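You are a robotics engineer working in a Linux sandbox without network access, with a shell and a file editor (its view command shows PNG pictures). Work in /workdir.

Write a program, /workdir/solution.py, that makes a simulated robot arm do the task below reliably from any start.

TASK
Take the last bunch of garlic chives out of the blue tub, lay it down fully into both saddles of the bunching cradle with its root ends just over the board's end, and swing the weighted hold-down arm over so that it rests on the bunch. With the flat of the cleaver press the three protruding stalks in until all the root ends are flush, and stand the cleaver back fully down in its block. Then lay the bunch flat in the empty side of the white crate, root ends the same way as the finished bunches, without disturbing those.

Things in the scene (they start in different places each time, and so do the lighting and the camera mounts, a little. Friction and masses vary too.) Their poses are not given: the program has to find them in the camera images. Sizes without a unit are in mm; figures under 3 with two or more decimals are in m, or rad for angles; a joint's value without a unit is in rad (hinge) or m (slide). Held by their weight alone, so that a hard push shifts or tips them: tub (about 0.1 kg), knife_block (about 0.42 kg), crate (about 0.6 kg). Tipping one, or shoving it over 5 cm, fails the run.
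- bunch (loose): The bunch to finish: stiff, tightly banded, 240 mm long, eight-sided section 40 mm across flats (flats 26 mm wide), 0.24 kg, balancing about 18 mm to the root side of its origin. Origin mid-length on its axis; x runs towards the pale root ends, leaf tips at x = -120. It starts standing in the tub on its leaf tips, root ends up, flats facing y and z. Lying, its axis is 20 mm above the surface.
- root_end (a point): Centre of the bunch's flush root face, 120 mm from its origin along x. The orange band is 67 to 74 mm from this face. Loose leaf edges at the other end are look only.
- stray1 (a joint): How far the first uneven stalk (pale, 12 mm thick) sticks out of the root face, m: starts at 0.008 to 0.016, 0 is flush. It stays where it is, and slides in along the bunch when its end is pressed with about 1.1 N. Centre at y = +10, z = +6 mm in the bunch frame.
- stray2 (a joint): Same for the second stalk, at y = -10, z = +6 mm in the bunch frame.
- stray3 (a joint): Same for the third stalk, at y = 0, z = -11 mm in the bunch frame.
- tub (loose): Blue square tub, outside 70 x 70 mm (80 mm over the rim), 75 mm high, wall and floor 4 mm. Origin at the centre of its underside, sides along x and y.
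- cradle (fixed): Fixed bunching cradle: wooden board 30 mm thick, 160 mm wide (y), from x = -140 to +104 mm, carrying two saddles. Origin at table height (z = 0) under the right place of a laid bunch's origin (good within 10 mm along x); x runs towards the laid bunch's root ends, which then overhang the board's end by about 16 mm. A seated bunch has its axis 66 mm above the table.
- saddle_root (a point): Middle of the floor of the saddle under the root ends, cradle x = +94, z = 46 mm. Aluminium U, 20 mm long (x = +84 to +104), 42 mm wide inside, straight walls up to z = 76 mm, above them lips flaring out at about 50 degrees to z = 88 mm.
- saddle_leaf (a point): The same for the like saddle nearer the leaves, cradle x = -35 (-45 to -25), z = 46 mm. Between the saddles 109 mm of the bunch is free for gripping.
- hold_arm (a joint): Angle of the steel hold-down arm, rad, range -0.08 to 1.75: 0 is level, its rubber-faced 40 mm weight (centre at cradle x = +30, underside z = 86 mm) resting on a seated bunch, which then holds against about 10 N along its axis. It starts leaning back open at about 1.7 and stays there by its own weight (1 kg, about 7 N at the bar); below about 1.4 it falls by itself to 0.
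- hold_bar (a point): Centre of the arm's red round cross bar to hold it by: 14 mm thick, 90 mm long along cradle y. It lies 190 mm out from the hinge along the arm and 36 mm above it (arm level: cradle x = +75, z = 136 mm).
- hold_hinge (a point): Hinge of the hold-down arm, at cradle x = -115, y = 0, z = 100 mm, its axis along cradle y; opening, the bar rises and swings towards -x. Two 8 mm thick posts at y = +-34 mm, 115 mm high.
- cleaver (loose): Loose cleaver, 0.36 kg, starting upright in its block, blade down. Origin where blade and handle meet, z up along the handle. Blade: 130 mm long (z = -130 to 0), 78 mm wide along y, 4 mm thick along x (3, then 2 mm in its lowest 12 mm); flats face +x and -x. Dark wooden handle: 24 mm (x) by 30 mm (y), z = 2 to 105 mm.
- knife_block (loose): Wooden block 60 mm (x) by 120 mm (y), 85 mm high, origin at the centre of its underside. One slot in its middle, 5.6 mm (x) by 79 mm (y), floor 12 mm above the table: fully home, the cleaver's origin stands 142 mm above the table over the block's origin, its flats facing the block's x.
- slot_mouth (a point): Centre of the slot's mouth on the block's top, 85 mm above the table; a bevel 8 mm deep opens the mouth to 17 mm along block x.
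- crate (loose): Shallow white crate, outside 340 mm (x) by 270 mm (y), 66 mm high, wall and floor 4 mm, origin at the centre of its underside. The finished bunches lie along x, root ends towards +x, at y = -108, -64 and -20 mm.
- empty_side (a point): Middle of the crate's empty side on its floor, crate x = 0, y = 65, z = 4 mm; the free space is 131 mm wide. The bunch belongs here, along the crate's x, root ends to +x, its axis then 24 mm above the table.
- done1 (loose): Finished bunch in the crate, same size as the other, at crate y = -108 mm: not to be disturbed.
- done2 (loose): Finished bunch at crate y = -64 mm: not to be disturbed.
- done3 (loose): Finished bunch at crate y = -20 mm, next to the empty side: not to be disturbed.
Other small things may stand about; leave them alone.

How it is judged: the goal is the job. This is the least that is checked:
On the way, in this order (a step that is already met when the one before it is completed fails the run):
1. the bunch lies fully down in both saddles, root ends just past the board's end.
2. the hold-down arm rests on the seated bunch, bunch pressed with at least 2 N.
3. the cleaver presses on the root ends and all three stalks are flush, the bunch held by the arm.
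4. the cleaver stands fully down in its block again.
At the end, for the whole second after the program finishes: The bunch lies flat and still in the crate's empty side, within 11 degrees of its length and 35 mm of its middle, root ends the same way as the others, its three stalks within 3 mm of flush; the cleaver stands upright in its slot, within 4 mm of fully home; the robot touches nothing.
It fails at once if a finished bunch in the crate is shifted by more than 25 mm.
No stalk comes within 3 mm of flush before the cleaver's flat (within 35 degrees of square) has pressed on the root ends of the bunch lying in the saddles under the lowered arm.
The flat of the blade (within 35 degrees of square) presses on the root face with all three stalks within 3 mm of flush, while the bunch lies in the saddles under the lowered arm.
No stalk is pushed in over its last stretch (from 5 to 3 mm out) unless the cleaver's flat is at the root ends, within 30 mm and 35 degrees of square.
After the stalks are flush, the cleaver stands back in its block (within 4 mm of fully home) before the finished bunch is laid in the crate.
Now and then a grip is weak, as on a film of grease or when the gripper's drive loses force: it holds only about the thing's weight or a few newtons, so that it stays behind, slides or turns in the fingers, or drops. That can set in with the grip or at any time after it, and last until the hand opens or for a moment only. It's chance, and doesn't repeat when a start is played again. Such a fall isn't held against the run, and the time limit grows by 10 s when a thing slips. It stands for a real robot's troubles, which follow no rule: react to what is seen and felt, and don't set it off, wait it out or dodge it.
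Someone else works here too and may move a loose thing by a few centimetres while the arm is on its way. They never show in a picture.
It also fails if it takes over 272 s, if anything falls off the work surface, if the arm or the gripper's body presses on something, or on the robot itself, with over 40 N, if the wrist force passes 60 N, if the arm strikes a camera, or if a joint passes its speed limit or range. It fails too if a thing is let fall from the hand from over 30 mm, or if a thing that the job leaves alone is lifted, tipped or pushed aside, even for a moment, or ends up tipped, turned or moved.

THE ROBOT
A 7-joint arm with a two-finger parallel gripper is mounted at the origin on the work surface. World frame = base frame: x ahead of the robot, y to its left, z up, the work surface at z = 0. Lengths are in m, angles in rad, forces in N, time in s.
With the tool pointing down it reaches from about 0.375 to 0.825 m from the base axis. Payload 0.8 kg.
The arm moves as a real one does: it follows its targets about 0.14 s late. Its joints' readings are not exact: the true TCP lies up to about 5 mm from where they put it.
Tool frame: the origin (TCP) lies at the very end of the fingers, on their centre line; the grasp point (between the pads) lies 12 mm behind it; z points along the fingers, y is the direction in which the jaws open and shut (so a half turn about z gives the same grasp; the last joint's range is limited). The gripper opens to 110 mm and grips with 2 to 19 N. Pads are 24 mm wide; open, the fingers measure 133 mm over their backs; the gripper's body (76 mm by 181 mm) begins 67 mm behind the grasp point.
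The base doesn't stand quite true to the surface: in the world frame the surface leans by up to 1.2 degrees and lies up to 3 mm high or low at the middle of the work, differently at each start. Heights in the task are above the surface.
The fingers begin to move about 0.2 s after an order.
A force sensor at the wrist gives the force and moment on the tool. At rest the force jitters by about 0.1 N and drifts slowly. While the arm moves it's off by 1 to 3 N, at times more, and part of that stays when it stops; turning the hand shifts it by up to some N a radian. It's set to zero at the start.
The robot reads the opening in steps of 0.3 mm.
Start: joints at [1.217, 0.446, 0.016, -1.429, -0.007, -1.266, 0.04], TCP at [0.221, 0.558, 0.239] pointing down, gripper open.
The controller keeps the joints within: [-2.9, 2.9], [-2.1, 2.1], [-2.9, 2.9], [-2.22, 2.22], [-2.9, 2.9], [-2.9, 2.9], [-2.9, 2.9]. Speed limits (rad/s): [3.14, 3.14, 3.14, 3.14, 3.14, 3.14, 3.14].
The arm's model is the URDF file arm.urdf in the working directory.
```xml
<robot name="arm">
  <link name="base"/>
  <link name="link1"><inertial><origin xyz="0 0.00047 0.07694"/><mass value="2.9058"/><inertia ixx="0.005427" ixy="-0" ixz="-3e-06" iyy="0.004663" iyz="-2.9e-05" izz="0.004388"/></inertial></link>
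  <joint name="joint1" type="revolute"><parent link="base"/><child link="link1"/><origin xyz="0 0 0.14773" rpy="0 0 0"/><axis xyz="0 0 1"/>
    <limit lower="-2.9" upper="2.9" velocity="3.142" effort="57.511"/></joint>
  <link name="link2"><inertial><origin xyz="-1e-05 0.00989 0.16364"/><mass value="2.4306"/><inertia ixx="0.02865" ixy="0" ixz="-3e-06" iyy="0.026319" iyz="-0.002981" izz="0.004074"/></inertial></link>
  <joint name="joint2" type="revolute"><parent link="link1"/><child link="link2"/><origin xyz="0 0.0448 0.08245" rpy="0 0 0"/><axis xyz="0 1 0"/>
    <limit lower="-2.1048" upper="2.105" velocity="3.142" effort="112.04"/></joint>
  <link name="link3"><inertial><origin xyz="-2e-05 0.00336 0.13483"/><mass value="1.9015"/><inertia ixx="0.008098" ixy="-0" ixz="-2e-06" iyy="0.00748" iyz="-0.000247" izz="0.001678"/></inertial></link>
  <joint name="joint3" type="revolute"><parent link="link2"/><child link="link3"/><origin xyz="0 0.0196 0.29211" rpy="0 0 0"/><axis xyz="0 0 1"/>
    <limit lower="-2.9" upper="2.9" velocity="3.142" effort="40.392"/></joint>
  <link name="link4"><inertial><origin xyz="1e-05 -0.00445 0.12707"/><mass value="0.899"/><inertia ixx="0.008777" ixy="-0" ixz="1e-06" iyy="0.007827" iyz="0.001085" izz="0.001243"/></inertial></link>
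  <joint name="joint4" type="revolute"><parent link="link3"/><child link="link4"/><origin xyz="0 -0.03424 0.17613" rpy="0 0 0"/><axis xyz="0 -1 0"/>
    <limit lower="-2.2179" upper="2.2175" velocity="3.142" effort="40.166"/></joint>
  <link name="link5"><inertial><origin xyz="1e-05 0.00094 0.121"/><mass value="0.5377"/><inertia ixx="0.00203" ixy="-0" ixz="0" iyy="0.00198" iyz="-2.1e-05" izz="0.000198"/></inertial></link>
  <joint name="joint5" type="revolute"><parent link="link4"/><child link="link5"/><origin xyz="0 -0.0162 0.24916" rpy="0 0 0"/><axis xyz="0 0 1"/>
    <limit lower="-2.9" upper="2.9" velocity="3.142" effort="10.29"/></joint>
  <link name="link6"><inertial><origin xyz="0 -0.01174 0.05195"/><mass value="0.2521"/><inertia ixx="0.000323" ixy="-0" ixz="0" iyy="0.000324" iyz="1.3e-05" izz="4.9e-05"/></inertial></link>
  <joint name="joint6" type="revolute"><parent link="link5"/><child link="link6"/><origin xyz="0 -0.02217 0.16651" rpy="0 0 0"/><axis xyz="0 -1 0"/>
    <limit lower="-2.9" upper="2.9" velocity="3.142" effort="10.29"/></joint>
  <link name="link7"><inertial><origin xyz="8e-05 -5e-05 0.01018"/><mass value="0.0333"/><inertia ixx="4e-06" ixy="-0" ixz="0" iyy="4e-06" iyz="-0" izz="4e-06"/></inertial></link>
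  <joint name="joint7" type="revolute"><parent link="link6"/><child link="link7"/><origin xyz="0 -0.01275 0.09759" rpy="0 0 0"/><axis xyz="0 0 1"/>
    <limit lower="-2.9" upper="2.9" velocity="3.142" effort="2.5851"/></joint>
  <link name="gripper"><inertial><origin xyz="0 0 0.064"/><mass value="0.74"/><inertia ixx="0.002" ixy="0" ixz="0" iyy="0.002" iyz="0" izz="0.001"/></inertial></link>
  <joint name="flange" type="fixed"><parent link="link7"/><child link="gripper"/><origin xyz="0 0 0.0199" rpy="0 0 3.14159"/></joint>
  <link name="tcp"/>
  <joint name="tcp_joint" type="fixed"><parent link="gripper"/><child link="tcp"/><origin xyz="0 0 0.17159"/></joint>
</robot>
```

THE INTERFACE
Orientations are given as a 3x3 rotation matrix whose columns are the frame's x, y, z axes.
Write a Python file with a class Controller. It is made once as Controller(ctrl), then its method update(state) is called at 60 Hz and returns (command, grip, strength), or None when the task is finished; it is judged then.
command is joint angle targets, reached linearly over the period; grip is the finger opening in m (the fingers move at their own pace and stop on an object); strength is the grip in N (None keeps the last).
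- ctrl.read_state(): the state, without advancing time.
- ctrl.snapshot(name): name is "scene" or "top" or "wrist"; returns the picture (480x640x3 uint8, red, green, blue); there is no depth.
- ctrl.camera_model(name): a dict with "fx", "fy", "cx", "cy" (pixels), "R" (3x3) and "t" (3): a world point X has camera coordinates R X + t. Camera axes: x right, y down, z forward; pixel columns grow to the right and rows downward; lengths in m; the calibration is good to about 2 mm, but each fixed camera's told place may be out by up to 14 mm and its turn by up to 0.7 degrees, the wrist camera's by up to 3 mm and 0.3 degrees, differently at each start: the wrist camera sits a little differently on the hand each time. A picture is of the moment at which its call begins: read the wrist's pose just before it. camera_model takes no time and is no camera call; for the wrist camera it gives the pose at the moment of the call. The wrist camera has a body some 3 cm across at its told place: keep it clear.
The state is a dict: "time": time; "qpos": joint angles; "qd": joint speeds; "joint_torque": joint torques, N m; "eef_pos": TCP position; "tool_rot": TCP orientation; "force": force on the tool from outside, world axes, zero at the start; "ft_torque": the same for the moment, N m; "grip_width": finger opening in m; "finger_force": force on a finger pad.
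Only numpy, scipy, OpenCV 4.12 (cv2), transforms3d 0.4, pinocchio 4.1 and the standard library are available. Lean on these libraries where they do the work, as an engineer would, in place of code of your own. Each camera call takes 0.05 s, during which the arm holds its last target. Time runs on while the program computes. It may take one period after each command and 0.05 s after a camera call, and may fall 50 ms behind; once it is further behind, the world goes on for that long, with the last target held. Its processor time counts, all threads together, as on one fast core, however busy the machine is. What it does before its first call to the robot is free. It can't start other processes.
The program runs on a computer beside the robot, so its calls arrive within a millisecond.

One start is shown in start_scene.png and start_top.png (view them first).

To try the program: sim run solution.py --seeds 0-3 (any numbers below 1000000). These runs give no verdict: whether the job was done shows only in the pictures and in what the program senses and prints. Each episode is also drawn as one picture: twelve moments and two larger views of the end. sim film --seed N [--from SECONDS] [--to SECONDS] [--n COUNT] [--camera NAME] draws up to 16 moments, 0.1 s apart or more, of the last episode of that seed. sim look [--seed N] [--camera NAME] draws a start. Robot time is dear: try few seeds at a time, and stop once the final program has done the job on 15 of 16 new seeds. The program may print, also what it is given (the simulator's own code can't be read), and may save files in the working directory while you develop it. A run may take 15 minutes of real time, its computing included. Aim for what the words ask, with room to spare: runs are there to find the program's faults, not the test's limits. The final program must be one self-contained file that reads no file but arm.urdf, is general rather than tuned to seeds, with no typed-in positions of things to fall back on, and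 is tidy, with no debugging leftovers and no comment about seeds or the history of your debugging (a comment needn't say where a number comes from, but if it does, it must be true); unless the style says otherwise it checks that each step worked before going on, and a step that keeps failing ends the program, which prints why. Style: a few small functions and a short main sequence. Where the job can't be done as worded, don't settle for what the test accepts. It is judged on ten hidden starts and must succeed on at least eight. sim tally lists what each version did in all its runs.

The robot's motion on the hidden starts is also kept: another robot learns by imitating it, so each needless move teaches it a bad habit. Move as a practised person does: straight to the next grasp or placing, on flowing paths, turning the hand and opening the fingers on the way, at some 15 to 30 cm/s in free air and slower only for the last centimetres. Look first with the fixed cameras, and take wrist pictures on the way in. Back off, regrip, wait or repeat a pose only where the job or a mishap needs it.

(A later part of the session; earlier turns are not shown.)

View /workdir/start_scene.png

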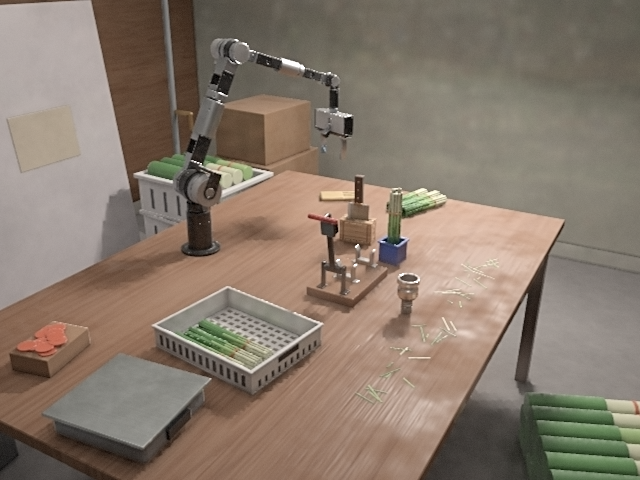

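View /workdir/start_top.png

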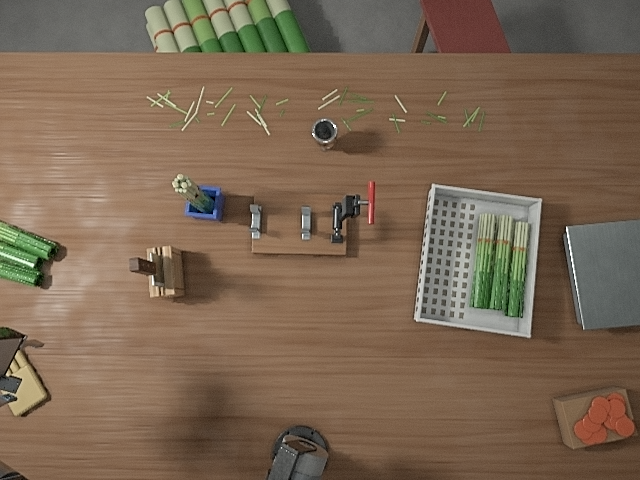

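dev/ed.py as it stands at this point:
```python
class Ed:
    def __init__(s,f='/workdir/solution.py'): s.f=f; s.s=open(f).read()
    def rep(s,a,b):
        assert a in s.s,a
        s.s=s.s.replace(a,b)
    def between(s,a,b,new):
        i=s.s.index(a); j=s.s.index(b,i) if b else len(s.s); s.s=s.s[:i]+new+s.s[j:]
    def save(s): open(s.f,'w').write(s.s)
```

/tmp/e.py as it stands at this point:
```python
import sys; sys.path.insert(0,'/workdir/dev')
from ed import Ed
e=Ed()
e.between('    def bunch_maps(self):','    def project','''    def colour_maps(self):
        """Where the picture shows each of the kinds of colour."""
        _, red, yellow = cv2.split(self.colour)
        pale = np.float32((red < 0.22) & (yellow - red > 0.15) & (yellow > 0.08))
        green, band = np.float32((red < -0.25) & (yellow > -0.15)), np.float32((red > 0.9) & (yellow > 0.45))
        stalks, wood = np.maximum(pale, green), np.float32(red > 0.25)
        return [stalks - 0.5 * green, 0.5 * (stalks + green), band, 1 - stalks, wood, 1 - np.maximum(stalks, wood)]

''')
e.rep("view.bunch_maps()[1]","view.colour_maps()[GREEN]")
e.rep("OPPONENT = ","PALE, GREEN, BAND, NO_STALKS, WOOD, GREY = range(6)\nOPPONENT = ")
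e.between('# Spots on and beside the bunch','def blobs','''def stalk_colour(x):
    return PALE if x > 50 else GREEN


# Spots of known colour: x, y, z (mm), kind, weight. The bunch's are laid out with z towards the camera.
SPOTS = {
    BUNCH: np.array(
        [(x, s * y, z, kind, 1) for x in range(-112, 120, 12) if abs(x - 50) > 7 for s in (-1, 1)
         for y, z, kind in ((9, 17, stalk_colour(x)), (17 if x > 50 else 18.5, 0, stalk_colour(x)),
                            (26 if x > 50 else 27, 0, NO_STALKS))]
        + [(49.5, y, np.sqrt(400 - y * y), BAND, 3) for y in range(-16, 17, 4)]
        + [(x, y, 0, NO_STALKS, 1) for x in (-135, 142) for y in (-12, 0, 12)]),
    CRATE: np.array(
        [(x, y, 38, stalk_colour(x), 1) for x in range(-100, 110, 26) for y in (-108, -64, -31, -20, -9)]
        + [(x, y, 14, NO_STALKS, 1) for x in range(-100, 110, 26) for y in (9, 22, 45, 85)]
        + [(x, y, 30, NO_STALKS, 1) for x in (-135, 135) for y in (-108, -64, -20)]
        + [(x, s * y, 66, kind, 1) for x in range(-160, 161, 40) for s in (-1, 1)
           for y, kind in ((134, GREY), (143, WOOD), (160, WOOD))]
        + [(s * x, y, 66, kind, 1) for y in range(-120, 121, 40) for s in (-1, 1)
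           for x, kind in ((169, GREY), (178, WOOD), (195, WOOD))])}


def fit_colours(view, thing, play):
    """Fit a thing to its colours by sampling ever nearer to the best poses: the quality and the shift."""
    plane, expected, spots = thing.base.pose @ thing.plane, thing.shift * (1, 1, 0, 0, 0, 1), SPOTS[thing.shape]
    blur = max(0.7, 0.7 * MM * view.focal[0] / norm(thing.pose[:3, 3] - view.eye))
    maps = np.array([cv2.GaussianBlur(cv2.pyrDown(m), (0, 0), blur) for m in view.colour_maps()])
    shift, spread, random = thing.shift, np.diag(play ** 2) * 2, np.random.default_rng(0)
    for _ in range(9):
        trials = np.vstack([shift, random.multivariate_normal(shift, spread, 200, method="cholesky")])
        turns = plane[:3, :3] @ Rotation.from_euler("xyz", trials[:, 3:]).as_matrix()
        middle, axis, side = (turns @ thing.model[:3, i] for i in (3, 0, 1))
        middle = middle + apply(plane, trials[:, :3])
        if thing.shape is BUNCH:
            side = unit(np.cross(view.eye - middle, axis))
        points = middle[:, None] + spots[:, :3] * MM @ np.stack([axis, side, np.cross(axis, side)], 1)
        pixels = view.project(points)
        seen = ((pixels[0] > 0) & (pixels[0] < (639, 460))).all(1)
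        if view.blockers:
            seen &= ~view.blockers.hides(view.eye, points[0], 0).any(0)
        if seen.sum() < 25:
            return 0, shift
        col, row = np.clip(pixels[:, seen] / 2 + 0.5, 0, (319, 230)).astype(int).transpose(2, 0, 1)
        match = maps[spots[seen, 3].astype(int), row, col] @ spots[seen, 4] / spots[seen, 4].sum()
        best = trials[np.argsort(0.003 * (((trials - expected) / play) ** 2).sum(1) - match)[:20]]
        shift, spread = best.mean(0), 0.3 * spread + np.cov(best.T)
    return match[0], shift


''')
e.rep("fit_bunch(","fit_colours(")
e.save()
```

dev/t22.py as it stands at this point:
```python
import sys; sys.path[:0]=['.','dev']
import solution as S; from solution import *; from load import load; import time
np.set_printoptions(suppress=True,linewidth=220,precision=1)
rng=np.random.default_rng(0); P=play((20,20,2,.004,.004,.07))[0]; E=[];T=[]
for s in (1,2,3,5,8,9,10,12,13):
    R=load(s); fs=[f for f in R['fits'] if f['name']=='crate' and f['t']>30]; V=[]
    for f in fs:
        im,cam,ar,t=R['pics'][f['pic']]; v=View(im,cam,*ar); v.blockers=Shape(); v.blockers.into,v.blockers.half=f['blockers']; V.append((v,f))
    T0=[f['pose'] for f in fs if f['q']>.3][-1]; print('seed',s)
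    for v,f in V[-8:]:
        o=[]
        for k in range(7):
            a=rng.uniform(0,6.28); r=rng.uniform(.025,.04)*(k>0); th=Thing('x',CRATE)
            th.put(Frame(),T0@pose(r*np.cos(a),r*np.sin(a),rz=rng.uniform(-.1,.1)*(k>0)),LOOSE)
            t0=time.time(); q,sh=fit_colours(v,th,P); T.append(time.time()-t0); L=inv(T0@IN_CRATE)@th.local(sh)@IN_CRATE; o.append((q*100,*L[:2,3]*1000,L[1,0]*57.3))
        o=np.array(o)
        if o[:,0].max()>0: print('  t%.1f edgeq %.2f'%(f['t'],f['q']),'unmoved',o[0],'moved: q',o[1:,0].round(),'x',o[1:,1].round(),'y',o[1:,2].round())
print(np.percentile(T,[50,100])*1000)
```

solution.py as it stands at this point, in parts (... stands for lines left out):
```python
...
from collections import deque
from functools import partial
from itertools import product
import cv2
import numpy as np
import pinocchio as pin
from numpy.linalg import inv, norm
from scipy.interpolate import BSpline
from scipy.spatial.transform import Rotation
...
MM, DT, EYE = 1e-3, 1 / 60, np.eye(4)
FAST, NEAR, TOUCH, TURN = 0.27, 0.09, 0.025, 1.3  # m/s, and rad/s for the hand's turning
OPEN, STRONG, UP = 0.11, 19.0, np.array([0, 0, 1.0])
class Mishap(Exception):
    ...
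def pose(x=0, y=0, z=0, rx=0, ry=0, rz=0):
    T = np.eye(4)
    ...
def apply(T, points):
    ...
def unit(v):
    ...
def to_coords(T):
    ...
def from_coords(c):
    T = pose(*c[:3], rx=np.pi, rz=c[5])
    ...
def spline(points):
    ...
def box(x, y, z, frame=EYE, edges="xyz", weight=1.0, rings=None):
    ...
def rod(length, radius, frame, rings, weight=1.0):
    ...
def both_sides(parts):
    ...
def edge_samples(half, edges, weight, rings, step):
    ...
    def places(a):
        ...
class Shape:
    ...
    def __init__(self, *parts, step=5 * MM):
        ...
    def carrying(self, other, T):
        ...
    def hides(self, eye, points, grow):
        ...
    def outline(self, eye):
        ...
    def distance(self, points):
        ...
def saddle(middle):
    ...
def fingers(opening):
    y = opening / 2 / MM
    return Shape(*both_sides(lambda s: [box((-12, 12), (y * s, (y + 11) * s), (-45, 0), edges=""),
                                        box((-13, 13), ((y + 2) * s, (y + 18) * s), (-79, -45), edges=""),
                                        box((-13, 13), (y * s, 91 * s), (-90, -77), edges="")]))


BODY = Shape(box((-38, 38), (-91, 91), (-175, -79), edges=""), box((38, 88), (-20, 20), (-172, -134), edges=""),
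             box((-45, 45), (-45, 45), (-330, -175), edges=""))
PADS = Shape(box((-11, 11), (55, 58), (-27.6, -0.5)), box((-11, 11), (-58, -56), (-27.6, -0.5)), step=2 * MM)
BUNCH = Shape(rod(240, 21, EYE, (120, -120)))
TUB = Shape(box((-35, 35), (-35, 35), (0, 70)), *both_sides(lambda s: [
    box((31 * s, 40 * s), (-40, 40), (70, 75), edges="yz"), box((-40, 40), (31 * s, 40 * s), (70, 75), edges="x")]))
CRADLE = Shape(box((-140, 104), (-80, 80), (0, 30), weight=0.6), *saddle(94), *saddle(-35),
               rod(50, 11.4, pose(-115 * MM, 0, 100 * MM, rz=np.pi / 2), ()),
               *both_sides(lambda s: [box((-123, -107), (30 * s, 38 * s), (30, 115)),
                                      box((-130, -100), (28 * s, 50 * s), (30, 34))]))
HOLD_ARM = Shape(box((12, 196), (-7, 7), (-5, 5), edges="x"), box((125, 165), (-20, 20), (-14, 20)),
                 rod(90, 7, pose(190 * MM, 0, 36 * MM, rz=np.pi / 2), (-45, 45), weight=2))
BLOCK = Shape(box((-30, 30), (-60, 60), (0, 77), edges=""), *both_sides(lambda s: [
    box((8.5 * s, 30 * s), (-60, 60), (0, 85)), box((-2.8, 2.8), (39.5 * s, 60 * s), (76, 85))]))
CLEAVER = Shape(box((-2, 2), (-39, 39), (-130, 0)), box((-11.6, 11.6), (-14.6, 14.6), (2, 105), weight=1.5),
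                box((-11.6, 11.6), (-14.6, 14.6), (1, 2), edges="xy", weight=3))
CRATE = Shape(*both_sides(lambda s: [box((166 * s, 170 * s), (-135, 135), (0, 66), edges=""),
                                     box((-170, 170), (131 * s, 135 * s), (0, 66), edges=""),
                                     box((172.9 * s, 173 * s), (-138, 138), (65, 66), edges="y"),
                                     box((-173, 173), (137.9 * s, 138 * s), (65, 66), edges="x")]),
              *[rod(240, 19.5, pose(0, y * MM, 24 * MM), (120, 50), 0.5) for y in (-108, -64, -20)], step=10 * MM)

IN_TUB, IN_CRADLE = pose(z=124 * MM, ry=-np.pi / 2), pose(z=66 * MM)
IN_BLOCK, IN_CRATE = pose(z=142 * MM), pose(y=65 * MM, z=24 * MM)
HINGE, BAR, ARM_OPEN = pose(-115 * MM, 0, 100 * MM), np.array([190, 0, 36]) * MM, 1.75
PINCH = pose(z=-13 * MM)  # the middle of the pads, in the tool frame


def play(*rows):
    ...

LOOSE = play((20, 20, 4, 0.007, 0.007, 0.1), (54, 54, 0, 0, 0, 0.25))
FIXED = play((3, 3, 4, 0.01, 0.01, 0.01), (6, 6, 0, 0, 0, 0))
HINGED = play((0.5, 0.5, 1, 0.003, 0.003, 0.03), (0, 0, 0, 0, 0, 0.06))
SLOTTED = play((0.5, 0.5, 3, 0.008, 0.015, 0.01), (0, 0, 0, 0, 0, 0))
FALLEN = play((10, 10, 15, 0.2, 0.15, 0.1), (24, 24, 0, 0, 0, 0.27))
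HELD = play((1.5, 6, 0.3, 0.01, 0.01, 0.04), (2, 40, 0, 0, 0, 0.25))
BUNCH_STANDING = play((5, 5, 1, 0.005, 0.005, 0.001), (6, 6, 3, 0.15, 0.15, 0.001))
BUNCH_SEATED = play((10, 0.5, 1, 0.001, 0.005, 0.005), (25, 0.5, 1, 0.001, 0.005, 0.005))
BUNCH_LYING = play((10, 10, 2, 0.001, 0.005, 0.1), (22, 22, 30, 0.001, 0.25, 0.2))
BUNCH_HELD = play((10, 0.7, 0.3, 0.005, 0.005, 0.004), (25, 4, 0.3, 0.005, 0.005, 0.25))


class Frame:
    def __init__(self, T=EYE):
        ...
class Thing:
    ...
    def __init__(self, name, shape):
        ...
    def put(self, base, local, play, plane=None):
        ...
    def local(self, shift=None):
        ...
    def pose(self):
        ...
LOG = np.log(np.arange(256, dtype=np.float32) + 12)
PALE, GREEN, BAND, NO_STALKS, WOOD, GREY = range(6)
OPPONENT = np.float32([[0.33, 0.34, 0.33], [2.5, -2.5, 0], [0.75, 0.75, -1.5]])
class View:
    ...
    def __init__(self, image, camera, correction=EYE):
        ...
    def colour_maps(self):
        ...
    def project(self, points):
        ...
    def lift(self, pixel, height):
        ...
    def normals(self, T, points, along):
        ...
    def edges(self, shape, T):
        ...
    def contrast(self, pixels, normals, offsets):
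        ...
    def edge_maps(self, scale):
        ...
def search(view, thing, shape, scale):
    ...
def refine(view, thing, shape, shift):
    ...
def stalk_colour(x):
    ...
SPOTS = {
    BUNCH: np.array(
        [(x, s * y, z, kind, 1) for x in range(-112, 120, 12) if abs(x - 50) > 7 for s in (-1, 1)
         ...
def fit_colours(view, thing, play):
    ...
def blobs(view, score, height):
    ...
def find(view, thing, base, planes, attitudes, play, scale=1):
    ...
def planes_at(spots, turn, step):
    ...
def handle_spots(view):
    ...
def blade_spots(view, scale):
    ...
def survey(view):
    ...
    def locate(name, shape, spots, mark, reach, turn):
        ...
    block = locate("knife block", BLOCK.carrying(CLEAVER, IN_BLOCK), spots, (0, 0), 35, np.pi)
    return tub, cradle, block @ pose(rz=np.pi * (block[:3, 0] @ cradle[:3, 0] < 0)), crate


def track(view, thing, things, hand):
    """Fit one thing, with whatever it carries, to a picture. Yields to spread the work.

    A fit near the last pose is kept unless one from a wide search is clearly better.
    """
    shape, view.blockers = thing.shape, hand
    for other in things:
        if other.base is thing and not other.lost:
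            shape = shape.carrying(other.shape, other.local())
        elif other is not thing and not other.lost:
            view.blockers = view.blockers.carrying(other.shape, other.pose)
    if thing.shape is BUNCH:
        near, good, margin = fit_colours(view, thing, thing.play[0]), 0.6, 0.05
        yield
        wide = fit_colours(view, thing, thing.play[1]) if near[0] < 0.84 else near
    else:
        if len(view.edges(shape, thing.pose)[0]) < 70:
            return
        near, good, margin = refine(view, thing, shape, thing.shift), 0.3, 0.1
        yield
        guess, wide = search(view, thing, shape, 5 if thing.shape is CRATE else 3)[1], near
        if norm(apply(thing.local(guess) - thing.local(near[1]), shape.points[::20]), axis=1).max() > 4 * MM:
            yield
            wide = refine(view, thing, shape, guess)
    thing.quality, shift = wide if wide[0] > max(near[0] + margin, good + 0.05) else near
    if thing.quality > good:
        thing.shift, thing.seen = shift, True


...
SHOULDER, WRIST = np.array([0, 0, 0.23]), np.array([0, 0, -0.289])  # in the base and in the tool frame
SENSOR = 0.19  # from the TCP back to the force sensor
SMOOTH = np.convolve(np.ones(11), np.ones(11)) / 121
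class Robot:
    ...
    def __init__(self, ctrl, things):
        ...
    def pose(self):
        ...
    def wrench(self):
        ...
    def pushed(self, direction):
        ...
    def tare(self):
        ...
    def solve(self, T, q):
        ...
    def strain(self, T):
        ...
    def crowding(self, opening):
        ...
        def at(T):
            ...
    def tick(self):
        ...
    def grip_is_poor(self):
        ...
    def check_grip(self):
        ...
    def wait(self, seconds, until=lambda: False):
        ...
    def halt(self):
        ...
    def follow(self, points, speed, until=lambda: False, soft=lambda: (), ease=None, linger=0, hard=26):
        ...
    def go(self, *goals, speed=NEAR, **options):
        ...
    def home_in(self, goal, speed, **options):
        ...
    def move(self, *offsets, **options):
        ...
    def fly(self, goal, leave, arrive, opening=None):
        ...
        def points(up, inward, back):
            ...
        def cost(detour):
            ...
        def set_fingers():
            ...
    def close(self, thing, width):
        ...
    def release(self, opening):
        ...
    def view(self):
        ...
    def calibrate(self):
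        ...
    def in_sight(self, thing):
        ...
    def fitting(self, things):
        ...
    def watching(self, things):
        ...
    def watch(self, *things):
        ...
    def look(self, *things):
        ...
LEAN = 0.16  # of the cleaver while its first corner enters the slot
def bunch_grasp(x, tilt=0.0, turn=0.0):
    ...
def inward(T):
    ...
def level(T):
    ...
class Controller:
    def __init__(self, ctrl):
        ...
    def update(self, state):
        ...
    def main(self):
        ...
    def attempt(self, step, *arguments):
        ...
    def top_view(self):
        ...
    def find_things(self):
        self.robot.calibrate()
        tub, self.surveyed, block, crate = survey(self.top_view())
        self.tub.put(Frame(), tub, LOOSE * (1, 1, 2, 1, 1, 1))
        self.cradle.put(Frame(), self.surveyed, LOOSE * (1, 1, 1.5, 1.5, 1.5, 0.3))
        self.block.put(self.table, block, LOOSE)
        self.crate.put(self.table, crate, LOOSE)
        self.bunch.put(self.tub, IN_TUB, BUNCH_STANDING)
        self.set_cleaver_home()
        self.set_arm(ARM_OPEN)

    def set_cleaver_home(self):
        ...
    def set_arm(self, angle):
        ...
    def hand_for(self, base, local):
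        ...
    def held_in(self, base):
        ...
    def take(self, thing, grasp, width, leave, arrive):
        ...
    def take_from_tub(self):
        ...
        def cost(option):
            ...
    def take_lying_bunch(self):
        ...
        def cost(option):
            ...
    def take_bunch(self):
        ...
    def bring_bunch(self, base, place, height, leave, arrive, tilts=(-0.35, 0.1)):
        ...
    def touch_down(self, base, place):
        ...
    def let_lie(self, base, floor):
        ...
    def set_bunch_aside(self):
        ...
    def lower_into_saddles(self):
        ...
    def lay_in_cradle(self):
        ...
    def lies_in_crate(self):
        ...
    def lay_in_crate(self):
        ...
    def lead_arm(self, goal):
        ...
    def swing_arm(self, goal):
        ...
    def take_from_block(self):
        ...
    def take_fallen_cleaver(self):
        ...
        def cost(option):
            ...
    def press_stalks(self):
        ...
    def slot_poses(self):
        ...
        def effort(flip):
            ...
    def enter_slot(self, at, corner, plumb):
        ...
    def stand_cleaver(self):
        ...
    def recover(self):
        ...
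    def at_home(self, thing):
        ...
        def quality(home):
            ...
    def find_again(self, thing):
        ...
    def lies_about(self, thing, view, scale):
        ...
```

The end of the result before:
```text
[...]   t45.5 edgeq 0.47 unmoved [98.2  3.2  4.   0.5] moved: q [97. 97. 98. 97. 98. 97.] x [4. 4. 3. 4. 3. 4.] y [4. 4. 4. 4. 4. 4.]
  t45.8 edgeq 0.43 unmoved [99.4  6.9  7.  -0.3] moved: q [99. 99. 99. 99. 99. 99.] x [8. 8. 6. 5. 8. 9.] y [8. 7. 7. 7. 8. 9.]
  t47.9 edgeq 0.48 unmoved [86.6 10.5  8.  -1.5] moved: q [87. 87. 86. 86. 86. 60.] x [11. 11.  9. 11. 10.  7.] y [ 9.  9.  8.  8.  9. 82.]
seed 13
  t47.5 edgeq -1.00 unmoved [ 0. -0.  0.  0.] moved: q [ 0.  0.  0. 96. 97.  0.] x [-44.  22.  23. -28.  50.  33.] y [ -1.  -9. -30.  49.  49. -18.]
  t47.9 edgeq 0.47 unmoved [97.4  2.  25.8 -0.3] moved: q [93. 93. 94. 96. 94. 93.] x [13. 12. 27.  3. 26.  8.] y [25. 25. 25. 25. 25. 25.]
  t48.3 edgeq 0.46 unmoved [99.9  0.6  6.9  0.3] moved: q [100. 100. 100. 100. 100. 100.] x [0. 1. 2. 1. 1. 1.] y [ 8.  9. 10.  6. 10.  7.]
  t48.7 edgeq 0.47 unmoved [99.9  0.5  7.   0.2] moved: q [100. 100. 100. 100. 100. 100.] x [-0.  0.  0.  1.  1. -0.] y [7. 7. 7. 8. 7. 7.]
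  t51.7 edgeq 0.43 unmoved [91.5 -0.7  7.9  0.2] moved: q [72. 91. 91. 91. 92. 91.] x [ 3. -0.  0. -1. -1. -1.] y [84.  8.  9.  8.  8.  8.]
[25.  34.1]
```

```bash
cd /workdir && cat > /tmp/e.py <<'EOF'
import sys; sys.path.insert(0,'/workdir/dev')
from ed import Ed
e=Ed()
e.between("CRATE = Shape(","IN_TUB, IN_CRADLE",'''WALLS = Shape(*both_sides(lambda s: [box((166 * s, 170 * s), (-135, 135), (0, 66), edges=""),
                                     box((-170, 170), (131 * s, 135 * s), (0, 66), edges=""),
                                     box((172.9 * s, 173 * s), (-138, 138), (65, 66), edges="y"),
                                     box((-173, 173), (137.9 * s, 138 * s), (65, 66), edges="x")]), step=10 * MM)
CRATE = WALLS.carrying(Shape(*[rod(240, 19.5, pose(0, y * MM, 24 * MM), (120, 50), 0.5) for y in (-108, -64, -20)],
                             step=10 * MM), EYE)

''')
e.rep("(x, s * y, 66, kind, 1)","(x, s * y, 67, kind, 1)")
e.rep("(s * x, y, 66, kind, 1)","(s * x, y, 67, kind, 1)")
e.rep('''        if seen.sum() < 25:''','''        if thing.shape is CRATE:  # its own walls hide some floor, and lie behind some spots beside the rim
            eye, ends = apply(inv(thing.base.pose @ thing.local(shift)), view.eye), spots[:, :3] * MM
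            seen &= ~WALLS.hides(eye, ends + (ends - eye) * (spots[:, 3:4] == WOOD), 2 * MM * 0).any(0)
        if seen.sum() < 25:'''.replace("2 * MM * 0","0"))
e.between('''    shape, view.blockers = thing.shape, hand''','''    thing.quality, shift = wide''','''    shape, view.blockers = thing.shape, hand
    for other in things:
        if other.base is thing and not other.lost and thing.shape not in SPOTS:
            shape = shape.carrying(other.shape, other.local())
        elif other is not thing and not other.lost:
            view.blockers = view.blockers.carrying(other.shape, other.pose)
    if thing.shape in SPOTS:
        near, good, margin = fit_colours(view, thing, thing.play[0]), 0.6 if thing.shape is BUNCH else 0.88, 0.05
        yield
        wide = fit_colours(view, thing, thing.play[1]) if near[0] < max(0.84, good) else near
    else:
        if len(view.edges(shape, thing.pose)[0]) < 70:
            return
        near, good, margin = refine(view, thing, shape, thing.shift), 0.3, 0.1
        yield
        guess, wide = search(view, thing, shape, 3)[1], near
        if norm(apply(thing.local(guess) - thing.local(near[1]), shape.points[::20]), axis=1).max() > 4 * MM:
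            yield
            wide = refine(view, thing, shape, guess)
''')
e.rep('''    A fit near the last pose is kept''','''    The bunch and the crate, whose stalks and holes show many alike edges, are fitted by colour; the rest by edges.
    A fit near the last pose is kept''')
e.rep("BUNCH_STANDING = play","CRATE_LOOSE = play((18, 18, 2, 0.004, 0.004, 0.06), (32, 32, 2, 0.004, 0.004, 0.12))\nBUNCH_STANDING = play")
e.rep("self.crate.put(self.table, crate, LOOSE)","self.crate.put(self.table, crate, CRATE_LOOSE)")
e.save()
EOF
python3 /tmp/e.py; sed -i 's/^        im,cam,ar,t=R\[.pics.\]\[f\[.pic.\]\]; v=View(im,cam,\*ar); v.blockers=Shape(); v.blockers.into,v.blockers.half=f\[.blockers.\]; V.append((v,f))/&\n        b=[g for g in R["fits"] if g["name"]=="bunch" and g["base"]=="crate" and g["pic"]==f["pic"]]\n        if b: v.blockers=v.blockers.carrying(BUNCH,b[0]["before"])/' dev/t22.py; sed -i 's/P=play((20,20,2,.004,.004,.07))\[0\]/P=CRATE_LOOSE[0]/' dev/t22.py; python3 dev/t22.py
```

```text
seed 1
  t39.7 edgeq 0.37 unmoved [100.   -2.6   0.6   0.2] moved: q [100. 100. 100. 100. 100. 100.] x [  4.  -0.   8.  -1.  13. -12.] y [14. 18. 15. 19.  7. 13.]
  t40.1 edgeq 0.40 unmoved [100.    0.3   4.7  -0.6] moved: q [ 97.  99.  97.  99. 100.  98.] x [ 3. -5. -4. -6. -1. -4.] y [10.  6.  5.  5.  3.  5.]
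  t40.5 edgeq 0.34 unmoved [98.3 -1.8  0.7  0.2] moved: q [99. 95. 99. 98. 96. 99.] x [-1. 11. -1. -1.  9.  2.] y [ 1.  6.  1.  2.  7. -2.]
  t40.9 edgeq 0.37 unmoved [97.4  3.5  0.7 -0.1] moved: q [96. 98. 96. 98. 96. 97.] x [6. 7. 5. 7. 5. 5.] y [ 2.  4. -0.  4.  1.  2.]
  t41.3 edgeq 0.36 unmoved [97.8  4.2 -0.3 -0.1] moved: q [98. 98. 98. 98. 98. 98.] x [4. 4. 4. 4. 5. 5.] y [-0. -0. -0. -0.  0.  0.]
  t43.4 edgeq 0.44 unmoved [100.    4.8   0.3   0.1] moved: q [ 94. 100. 100. 100. 100. 100.] x [16.  3.  5.  7.  2.  4.] y [ 4. -0. -0.  1.  0.  0.]
seed 2
  t39.4 edgeq 0.37 unmoved [99.3  2.9  2.9 -0.8] moved: q [99. 99. 99. 99. 99. 99.] x [ 4.  0.  7.  1.  6. -1.] y [2. 3. 1. 4. 1. 3.]
  t39.8 edgeq 0.38 unmoved [98.1 -4.   2.9 -0.2] moved: q [98. 97. 97. 98. 98. 98.] x [-4. -4. -4. -4. -4. -4.] y [3. 3. 4. 3. 2. 3.]
  t40.1 edgeq 0.36 unmoved [98.  -4.   5.4 -0.2] moved: q [98. 98. 98. 98. 98. 98.] x [-3. -4. -4. -4. -3. -3.] y [4. 4. 5. 5. 4. 3.]
  t40.5 edgeq 0.30 unmoved [98.  -0.3  4.1 -0.1] moved: q [98. 98. 98. 98. 98. 98.] x [-1. -0. -1. -1.  0.  1.] y [4. 5. 4. 4. 4. 4.]
  t41.0 edgeq 0.37 unmoved [99.9  2.   0.6 -0.9] moved: q [ 98. 100. 100. 100. 100. 100.] x [ 3.  7. -2. -3.  3.  1.] y [-2.  2. -1. -1.  1. -0.]
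  t43.5 edgeq 0.43 unmoved [98.5  2.6  3.6 -1.6] moved: q [ 97.  98.  98. 100.  99.  98.] x [5. 3. 3. 1. 1. 2.] y [4. 3. 4. 2. 2. 4.]
seed 3
  t38.5 edgeq 0.43 unmoved [99.6  2.8  4.7 -0.1] moved: q [ 98.  98.  99. 100.  99. 100.] x [ 4.  5. -1.  3.  7.  4.] y [5. 4. 6. 4. 4. 4.]
  t38.9 edgeq 0.41 unmoved [97.1 -4.6  4.1  0.3] moved: q [97. 97. 96. 97. 97. 97.] x [-4. -4. -5. -5. -4. -4.] y [4. 4. 5. 3. 4. 4.]
  t39.3 edgeq 0.38 unmoved [97.7 -3.5  2.7 -0.3] moved: q [98. 98. 98. 98. 97. 98.] x [-3. -3. -4. -4. -4. -4.] y [3. 2. 3. 3. 3. 4.]
  t39.7 edgeq 0.34 unmoved [98.9 -2.5  2.3  0.4] moved: q [99. 99. 99. 99. 99. 99.] x [-3. -3. -3. -3. -2. -2.] y [2. 2. 2. 2. 2. 2.]
  t40.1 edgeq 0.42 unmoved [100.    4.3   0.1   0.1] moved: q [100. 100. 100. 100. 100. 100.] x [5. 3. 9. 6. 4. 2.] y [ 1.  1.  2. -0.  1.  1.]
  t42.4 edgeq 0.47 unmoved [95.8 10.8  5.9 -3.4] moved: q [96. 96. 96. 96. 95. 96.] x [10. 10. 10. 10. 11. 11.] y [6. 6. 6. 6. 7. 6.]
seed 5
  t44.2 edgeq 0.37 unmoved [100.   34.8  22.9  -1.6] moved: q [100.  97.  98. 100. 100. 100.] x [-18.  19.  26.  34.  -6.  42.] y [ 6. 13. 27.  4.  1. 18.]
  t44.6 edgeq 0.47 unmoved [100.    3.4   5.1  -1.3] moved: q [100. 100. 100. 100. 100. 100.] x [4. 4. 4. 3. 3. 3.] y [ 8. 11.  9.  8. -0.  8.]
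  t45.0 edgeq 0.39 unmoved [100.    6.3  -0.5   0.6] moved: q [100. 100. 100. 100. 100. 100.] x [5. 8. 8. 6. 8. 6.] y [ 1. -0. -1. -1. -1.  0.]
  t47.4 edgeq 0.45 unmoved [97.3 10.2  5.2 -3. ] moved: q [100.  95. 100.  94.  94.  94.] x [8. 9. 4. 3. 5. 3.] y [-0.  8. -1.  7.  9.  9.]
seed 8
  t44.3 edgeq 0.33 unmoved [100.   11.6  29.1  -1.3] moved: q [100. 100. 100. 100.  98.  96.] x [16. 12. 13. 18.  8. 18.] y [29. 27. 31. 28. 32. 20.]
  t44.7 edgeq 0.44 unmoved [98.2  5.8 12.6 -0.9] moved: q [97. 97. 97. 98. 98. 98.] x [18. 17.  5.  6.  5.  5.] y [17. 21. 12. 12. 13. 12.]
  t45.1 edgeq 0.37 unmoved [97.3  8.5  9.4 -0.9] moved: q [97. 94. 97. 94. 97. 97.] x [ 6. 11. 10. 11.  9.  7.] y [14. 21.  9. 21. 12. 10.]
  t45.5 edgeq 0.25 unmoved [99.7  7.7 10.3  0.2] moved: q [100. 100. 100. 100. 100. 100.] x [ 6.  8.  6.  7. 12.  7.] y [10. 10. 11. 11. 11. 12.]
  t47.6 edgeq 0.40 unmoved [92.9 12.5 14.2 -1.3] moved: q [93. 93. 93. 93. 93. 93.] x [12. 13. 12. 13. 13. 12.] y [14. 14. 14. 14. 14. 14.]
seed 9
  t46.3 edgeq 0.27 unmoved [97.   5.3 -0.5 -0.4] moved: q [97. 97. 97. 97. 97. 97.] x [4. 5. 5. 5. 6. 6.] y [ 0. -1. -1. -1. -1. -1.]
  t48.2 edgeq 0.45 unmoved [97.5 -1.8 -0.1  0.2] moved: q [97. 98. 98. 97. 97. 97.] x [-2. -2. -2. -2. -2. -3.] y [-0. -0. -0. -0. -0. -0.]
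  t54.4 edgeq -1.00 unmoved [ 0. -0. -0.  0.] moved: q [  0. 100.   0.   0.   0.   0.] x [-25. -18.  26. -27. -19.  31.] y [ -9.  40. -16. -12. -15.   0.]
  t54.8 edgeq -1.00 unmoved [100.   -1.2   2.4  -0. ] moved: q [100. 100. 100. 100. 100. 100.] x [-2. -2.  2. -4. -3. -5.] y [ 1. 15.  1. 12.  0. 12.]
  t55.2 edgeq 0.27 unmoved [95.7 12.3  2.4 -3.5] moved: q [98. 95. 97. 95. 98. 99.] x [ 8. 12. 12. 12.  8.  8.] y [3. 2. 4. 2. 2. 3.]
  t55.6 edgeq 0.32 unmoved [100.   10.4  -1.    0.6] moved: q [100. 100. 100. 100. 100. 100.] x [13.  8.  8.  8. 12. 13.] y [-0. -3. -2. -3. -1.  1.]
  t58.0 edgeq 0.40 unmoved [100.    8.   -0.1   0.1] moved: q [ 97. 100.  97.  97.  96.  97.] x [-1. 11. 21. 21. 21. -1.] y [-7. -0.  5.  5.  5. -7.]
seed 10
  t41.5 edgeq 0.34 unmoved [99.   8.8 20.7  0.8] moved: q [100. 100. 100. 100. 100. 100.] x [26.  4.  3. 29.  7. 26.] y [ 4. 27.  3.  1. 27.  5.]
  t41.9 edgeq 0.22 unmoved [100.    3.8   2.6   0. ] moved: q [100. 100. 100. 100. 100. 100.] x [ 2.  9.  7. 10.  8. -0.] y [ 9.  9. -1. -1. -1.  1.]
  t42.3 edgeq 0.24 unmoved [99.8  9.3  0.   0.1] moved: q [100. 100. 100. 100. 100. 100.] x [11. 10.  4. 10. 11.  6.] y [ 0.  0.  1. -0.  0.  0.]
  t42.7 edgeq 0.36 unmoved [99.9  9.9 -1.8  0.4] moved: q [100. 100. 100. 100. 100. 100.] x [10.  9.  9. 12. 12.  9.] y [-2. -2. -3. -1. -1. -2.]
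  t45.2 edgeq 0.40 unmoved [98.9  6.1 -1.4  1.1] moved: q [99. 99. 99. 99. 99. 99.] x [6. 7. 7. 7. 5. 7.] y [-1. -2. -1. -1. -1. -1.]
seed 12
  t43.9 edgeq 0.31 unmoved [94.5 13.5 21.7 -2.6] moved: q [94. 94. 97. 94. 96. 94.] x [13. 13. 20. 13. 15. 13.] y [23. 23. 18. 23. 21. 22.]
  t44.3 edgeq 0.57 unmoved [95.7 -2.4  5.5  0. ] moved: q [96. 96. 95. 96. 96. 95.] x [-2. -2.  1. -3. -3. -3.] y [6. 5. 5. 5. 6. 5.]
  t44.7 edgeq 0.55 unmoved [98.3  0.   1.  -1.1] moved: q [98. 98. 98. 98. 98. 98.] x [-0. -1.  0.  0. -1. -2.] y [1. 2. 1. 1. 2. 2.]
  t45.1 edgeq 0.51 unmoved [97.1 -1.8  2.2 -0.8] moved: q [97. 97. 97. 98. 97. 98.] x [-2. -2. -1. -2. -2. -2.] y [2. 2. 2. 2. 2. 2.]
  t45.5 edgeq 0.47 unmoved [98.3  3.4  4.1  0.3] moved: q [98. 97. 98. 97. 98. 98.] x [4. 4. 4. 4. 3. 4.] y [4. 4. 4. 4. 4. 4.]
  t45.8 edgeq 0.43 unmoved [99.3  6.6  6.9 -0.1] moved: q [99. 99. 99. 99. 99. 99.] x [ 9.  8.  3.  6.  9. 10.] y [8. 7. 5. 7. 8. 8.]
  t47.9 edgeq 0.48 unmoved [98.6  6.7  6.3 -0.9] moved: q [99. 99. 98. 99. 98. 98.] x [7. 7. 6. 6. 6. 7.] y [7. 6. 6. 6. 7. 7.]
seed 13
  t47.9 edgeq 0.47 unmoved [100.    0.5  10.7   0.5] moved: q [ 94.  94.  94. 100.  93.  93.] x [35. 22. 35.  1. 36. 32.] y [15. 13. 15. 11. 13. 11.]
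  t48.3 edgeq 0.46 unmoved [99.9  0.3  7.2  0.2] moved: q [100. 100. 100. 100. 100. 100.] x [-0.  1.  1.  1.  1.  1.] y [ 8. 10. 11.  6.  9.  6.]
  t48.7 edgeq 0.47 unmoved [99.9  0.2  6.6  0.3] moved: q [100. 100. 100. 100. 100. 100.] x [-1. -0.  0.  0.  1. -1.] y [7. 6. 6. 7. 7. 6.]
  t51.7 edgeq 0.43 unmoved [99.8 -0.5  7.7  0.2] moved: q [100. 100. 100. 100. 100. 100.] x [-0.  0.  1. -0. -1. -1.] y [ 8.  8. 10.  8.  7.  8.]
[29.4 40.3]
```

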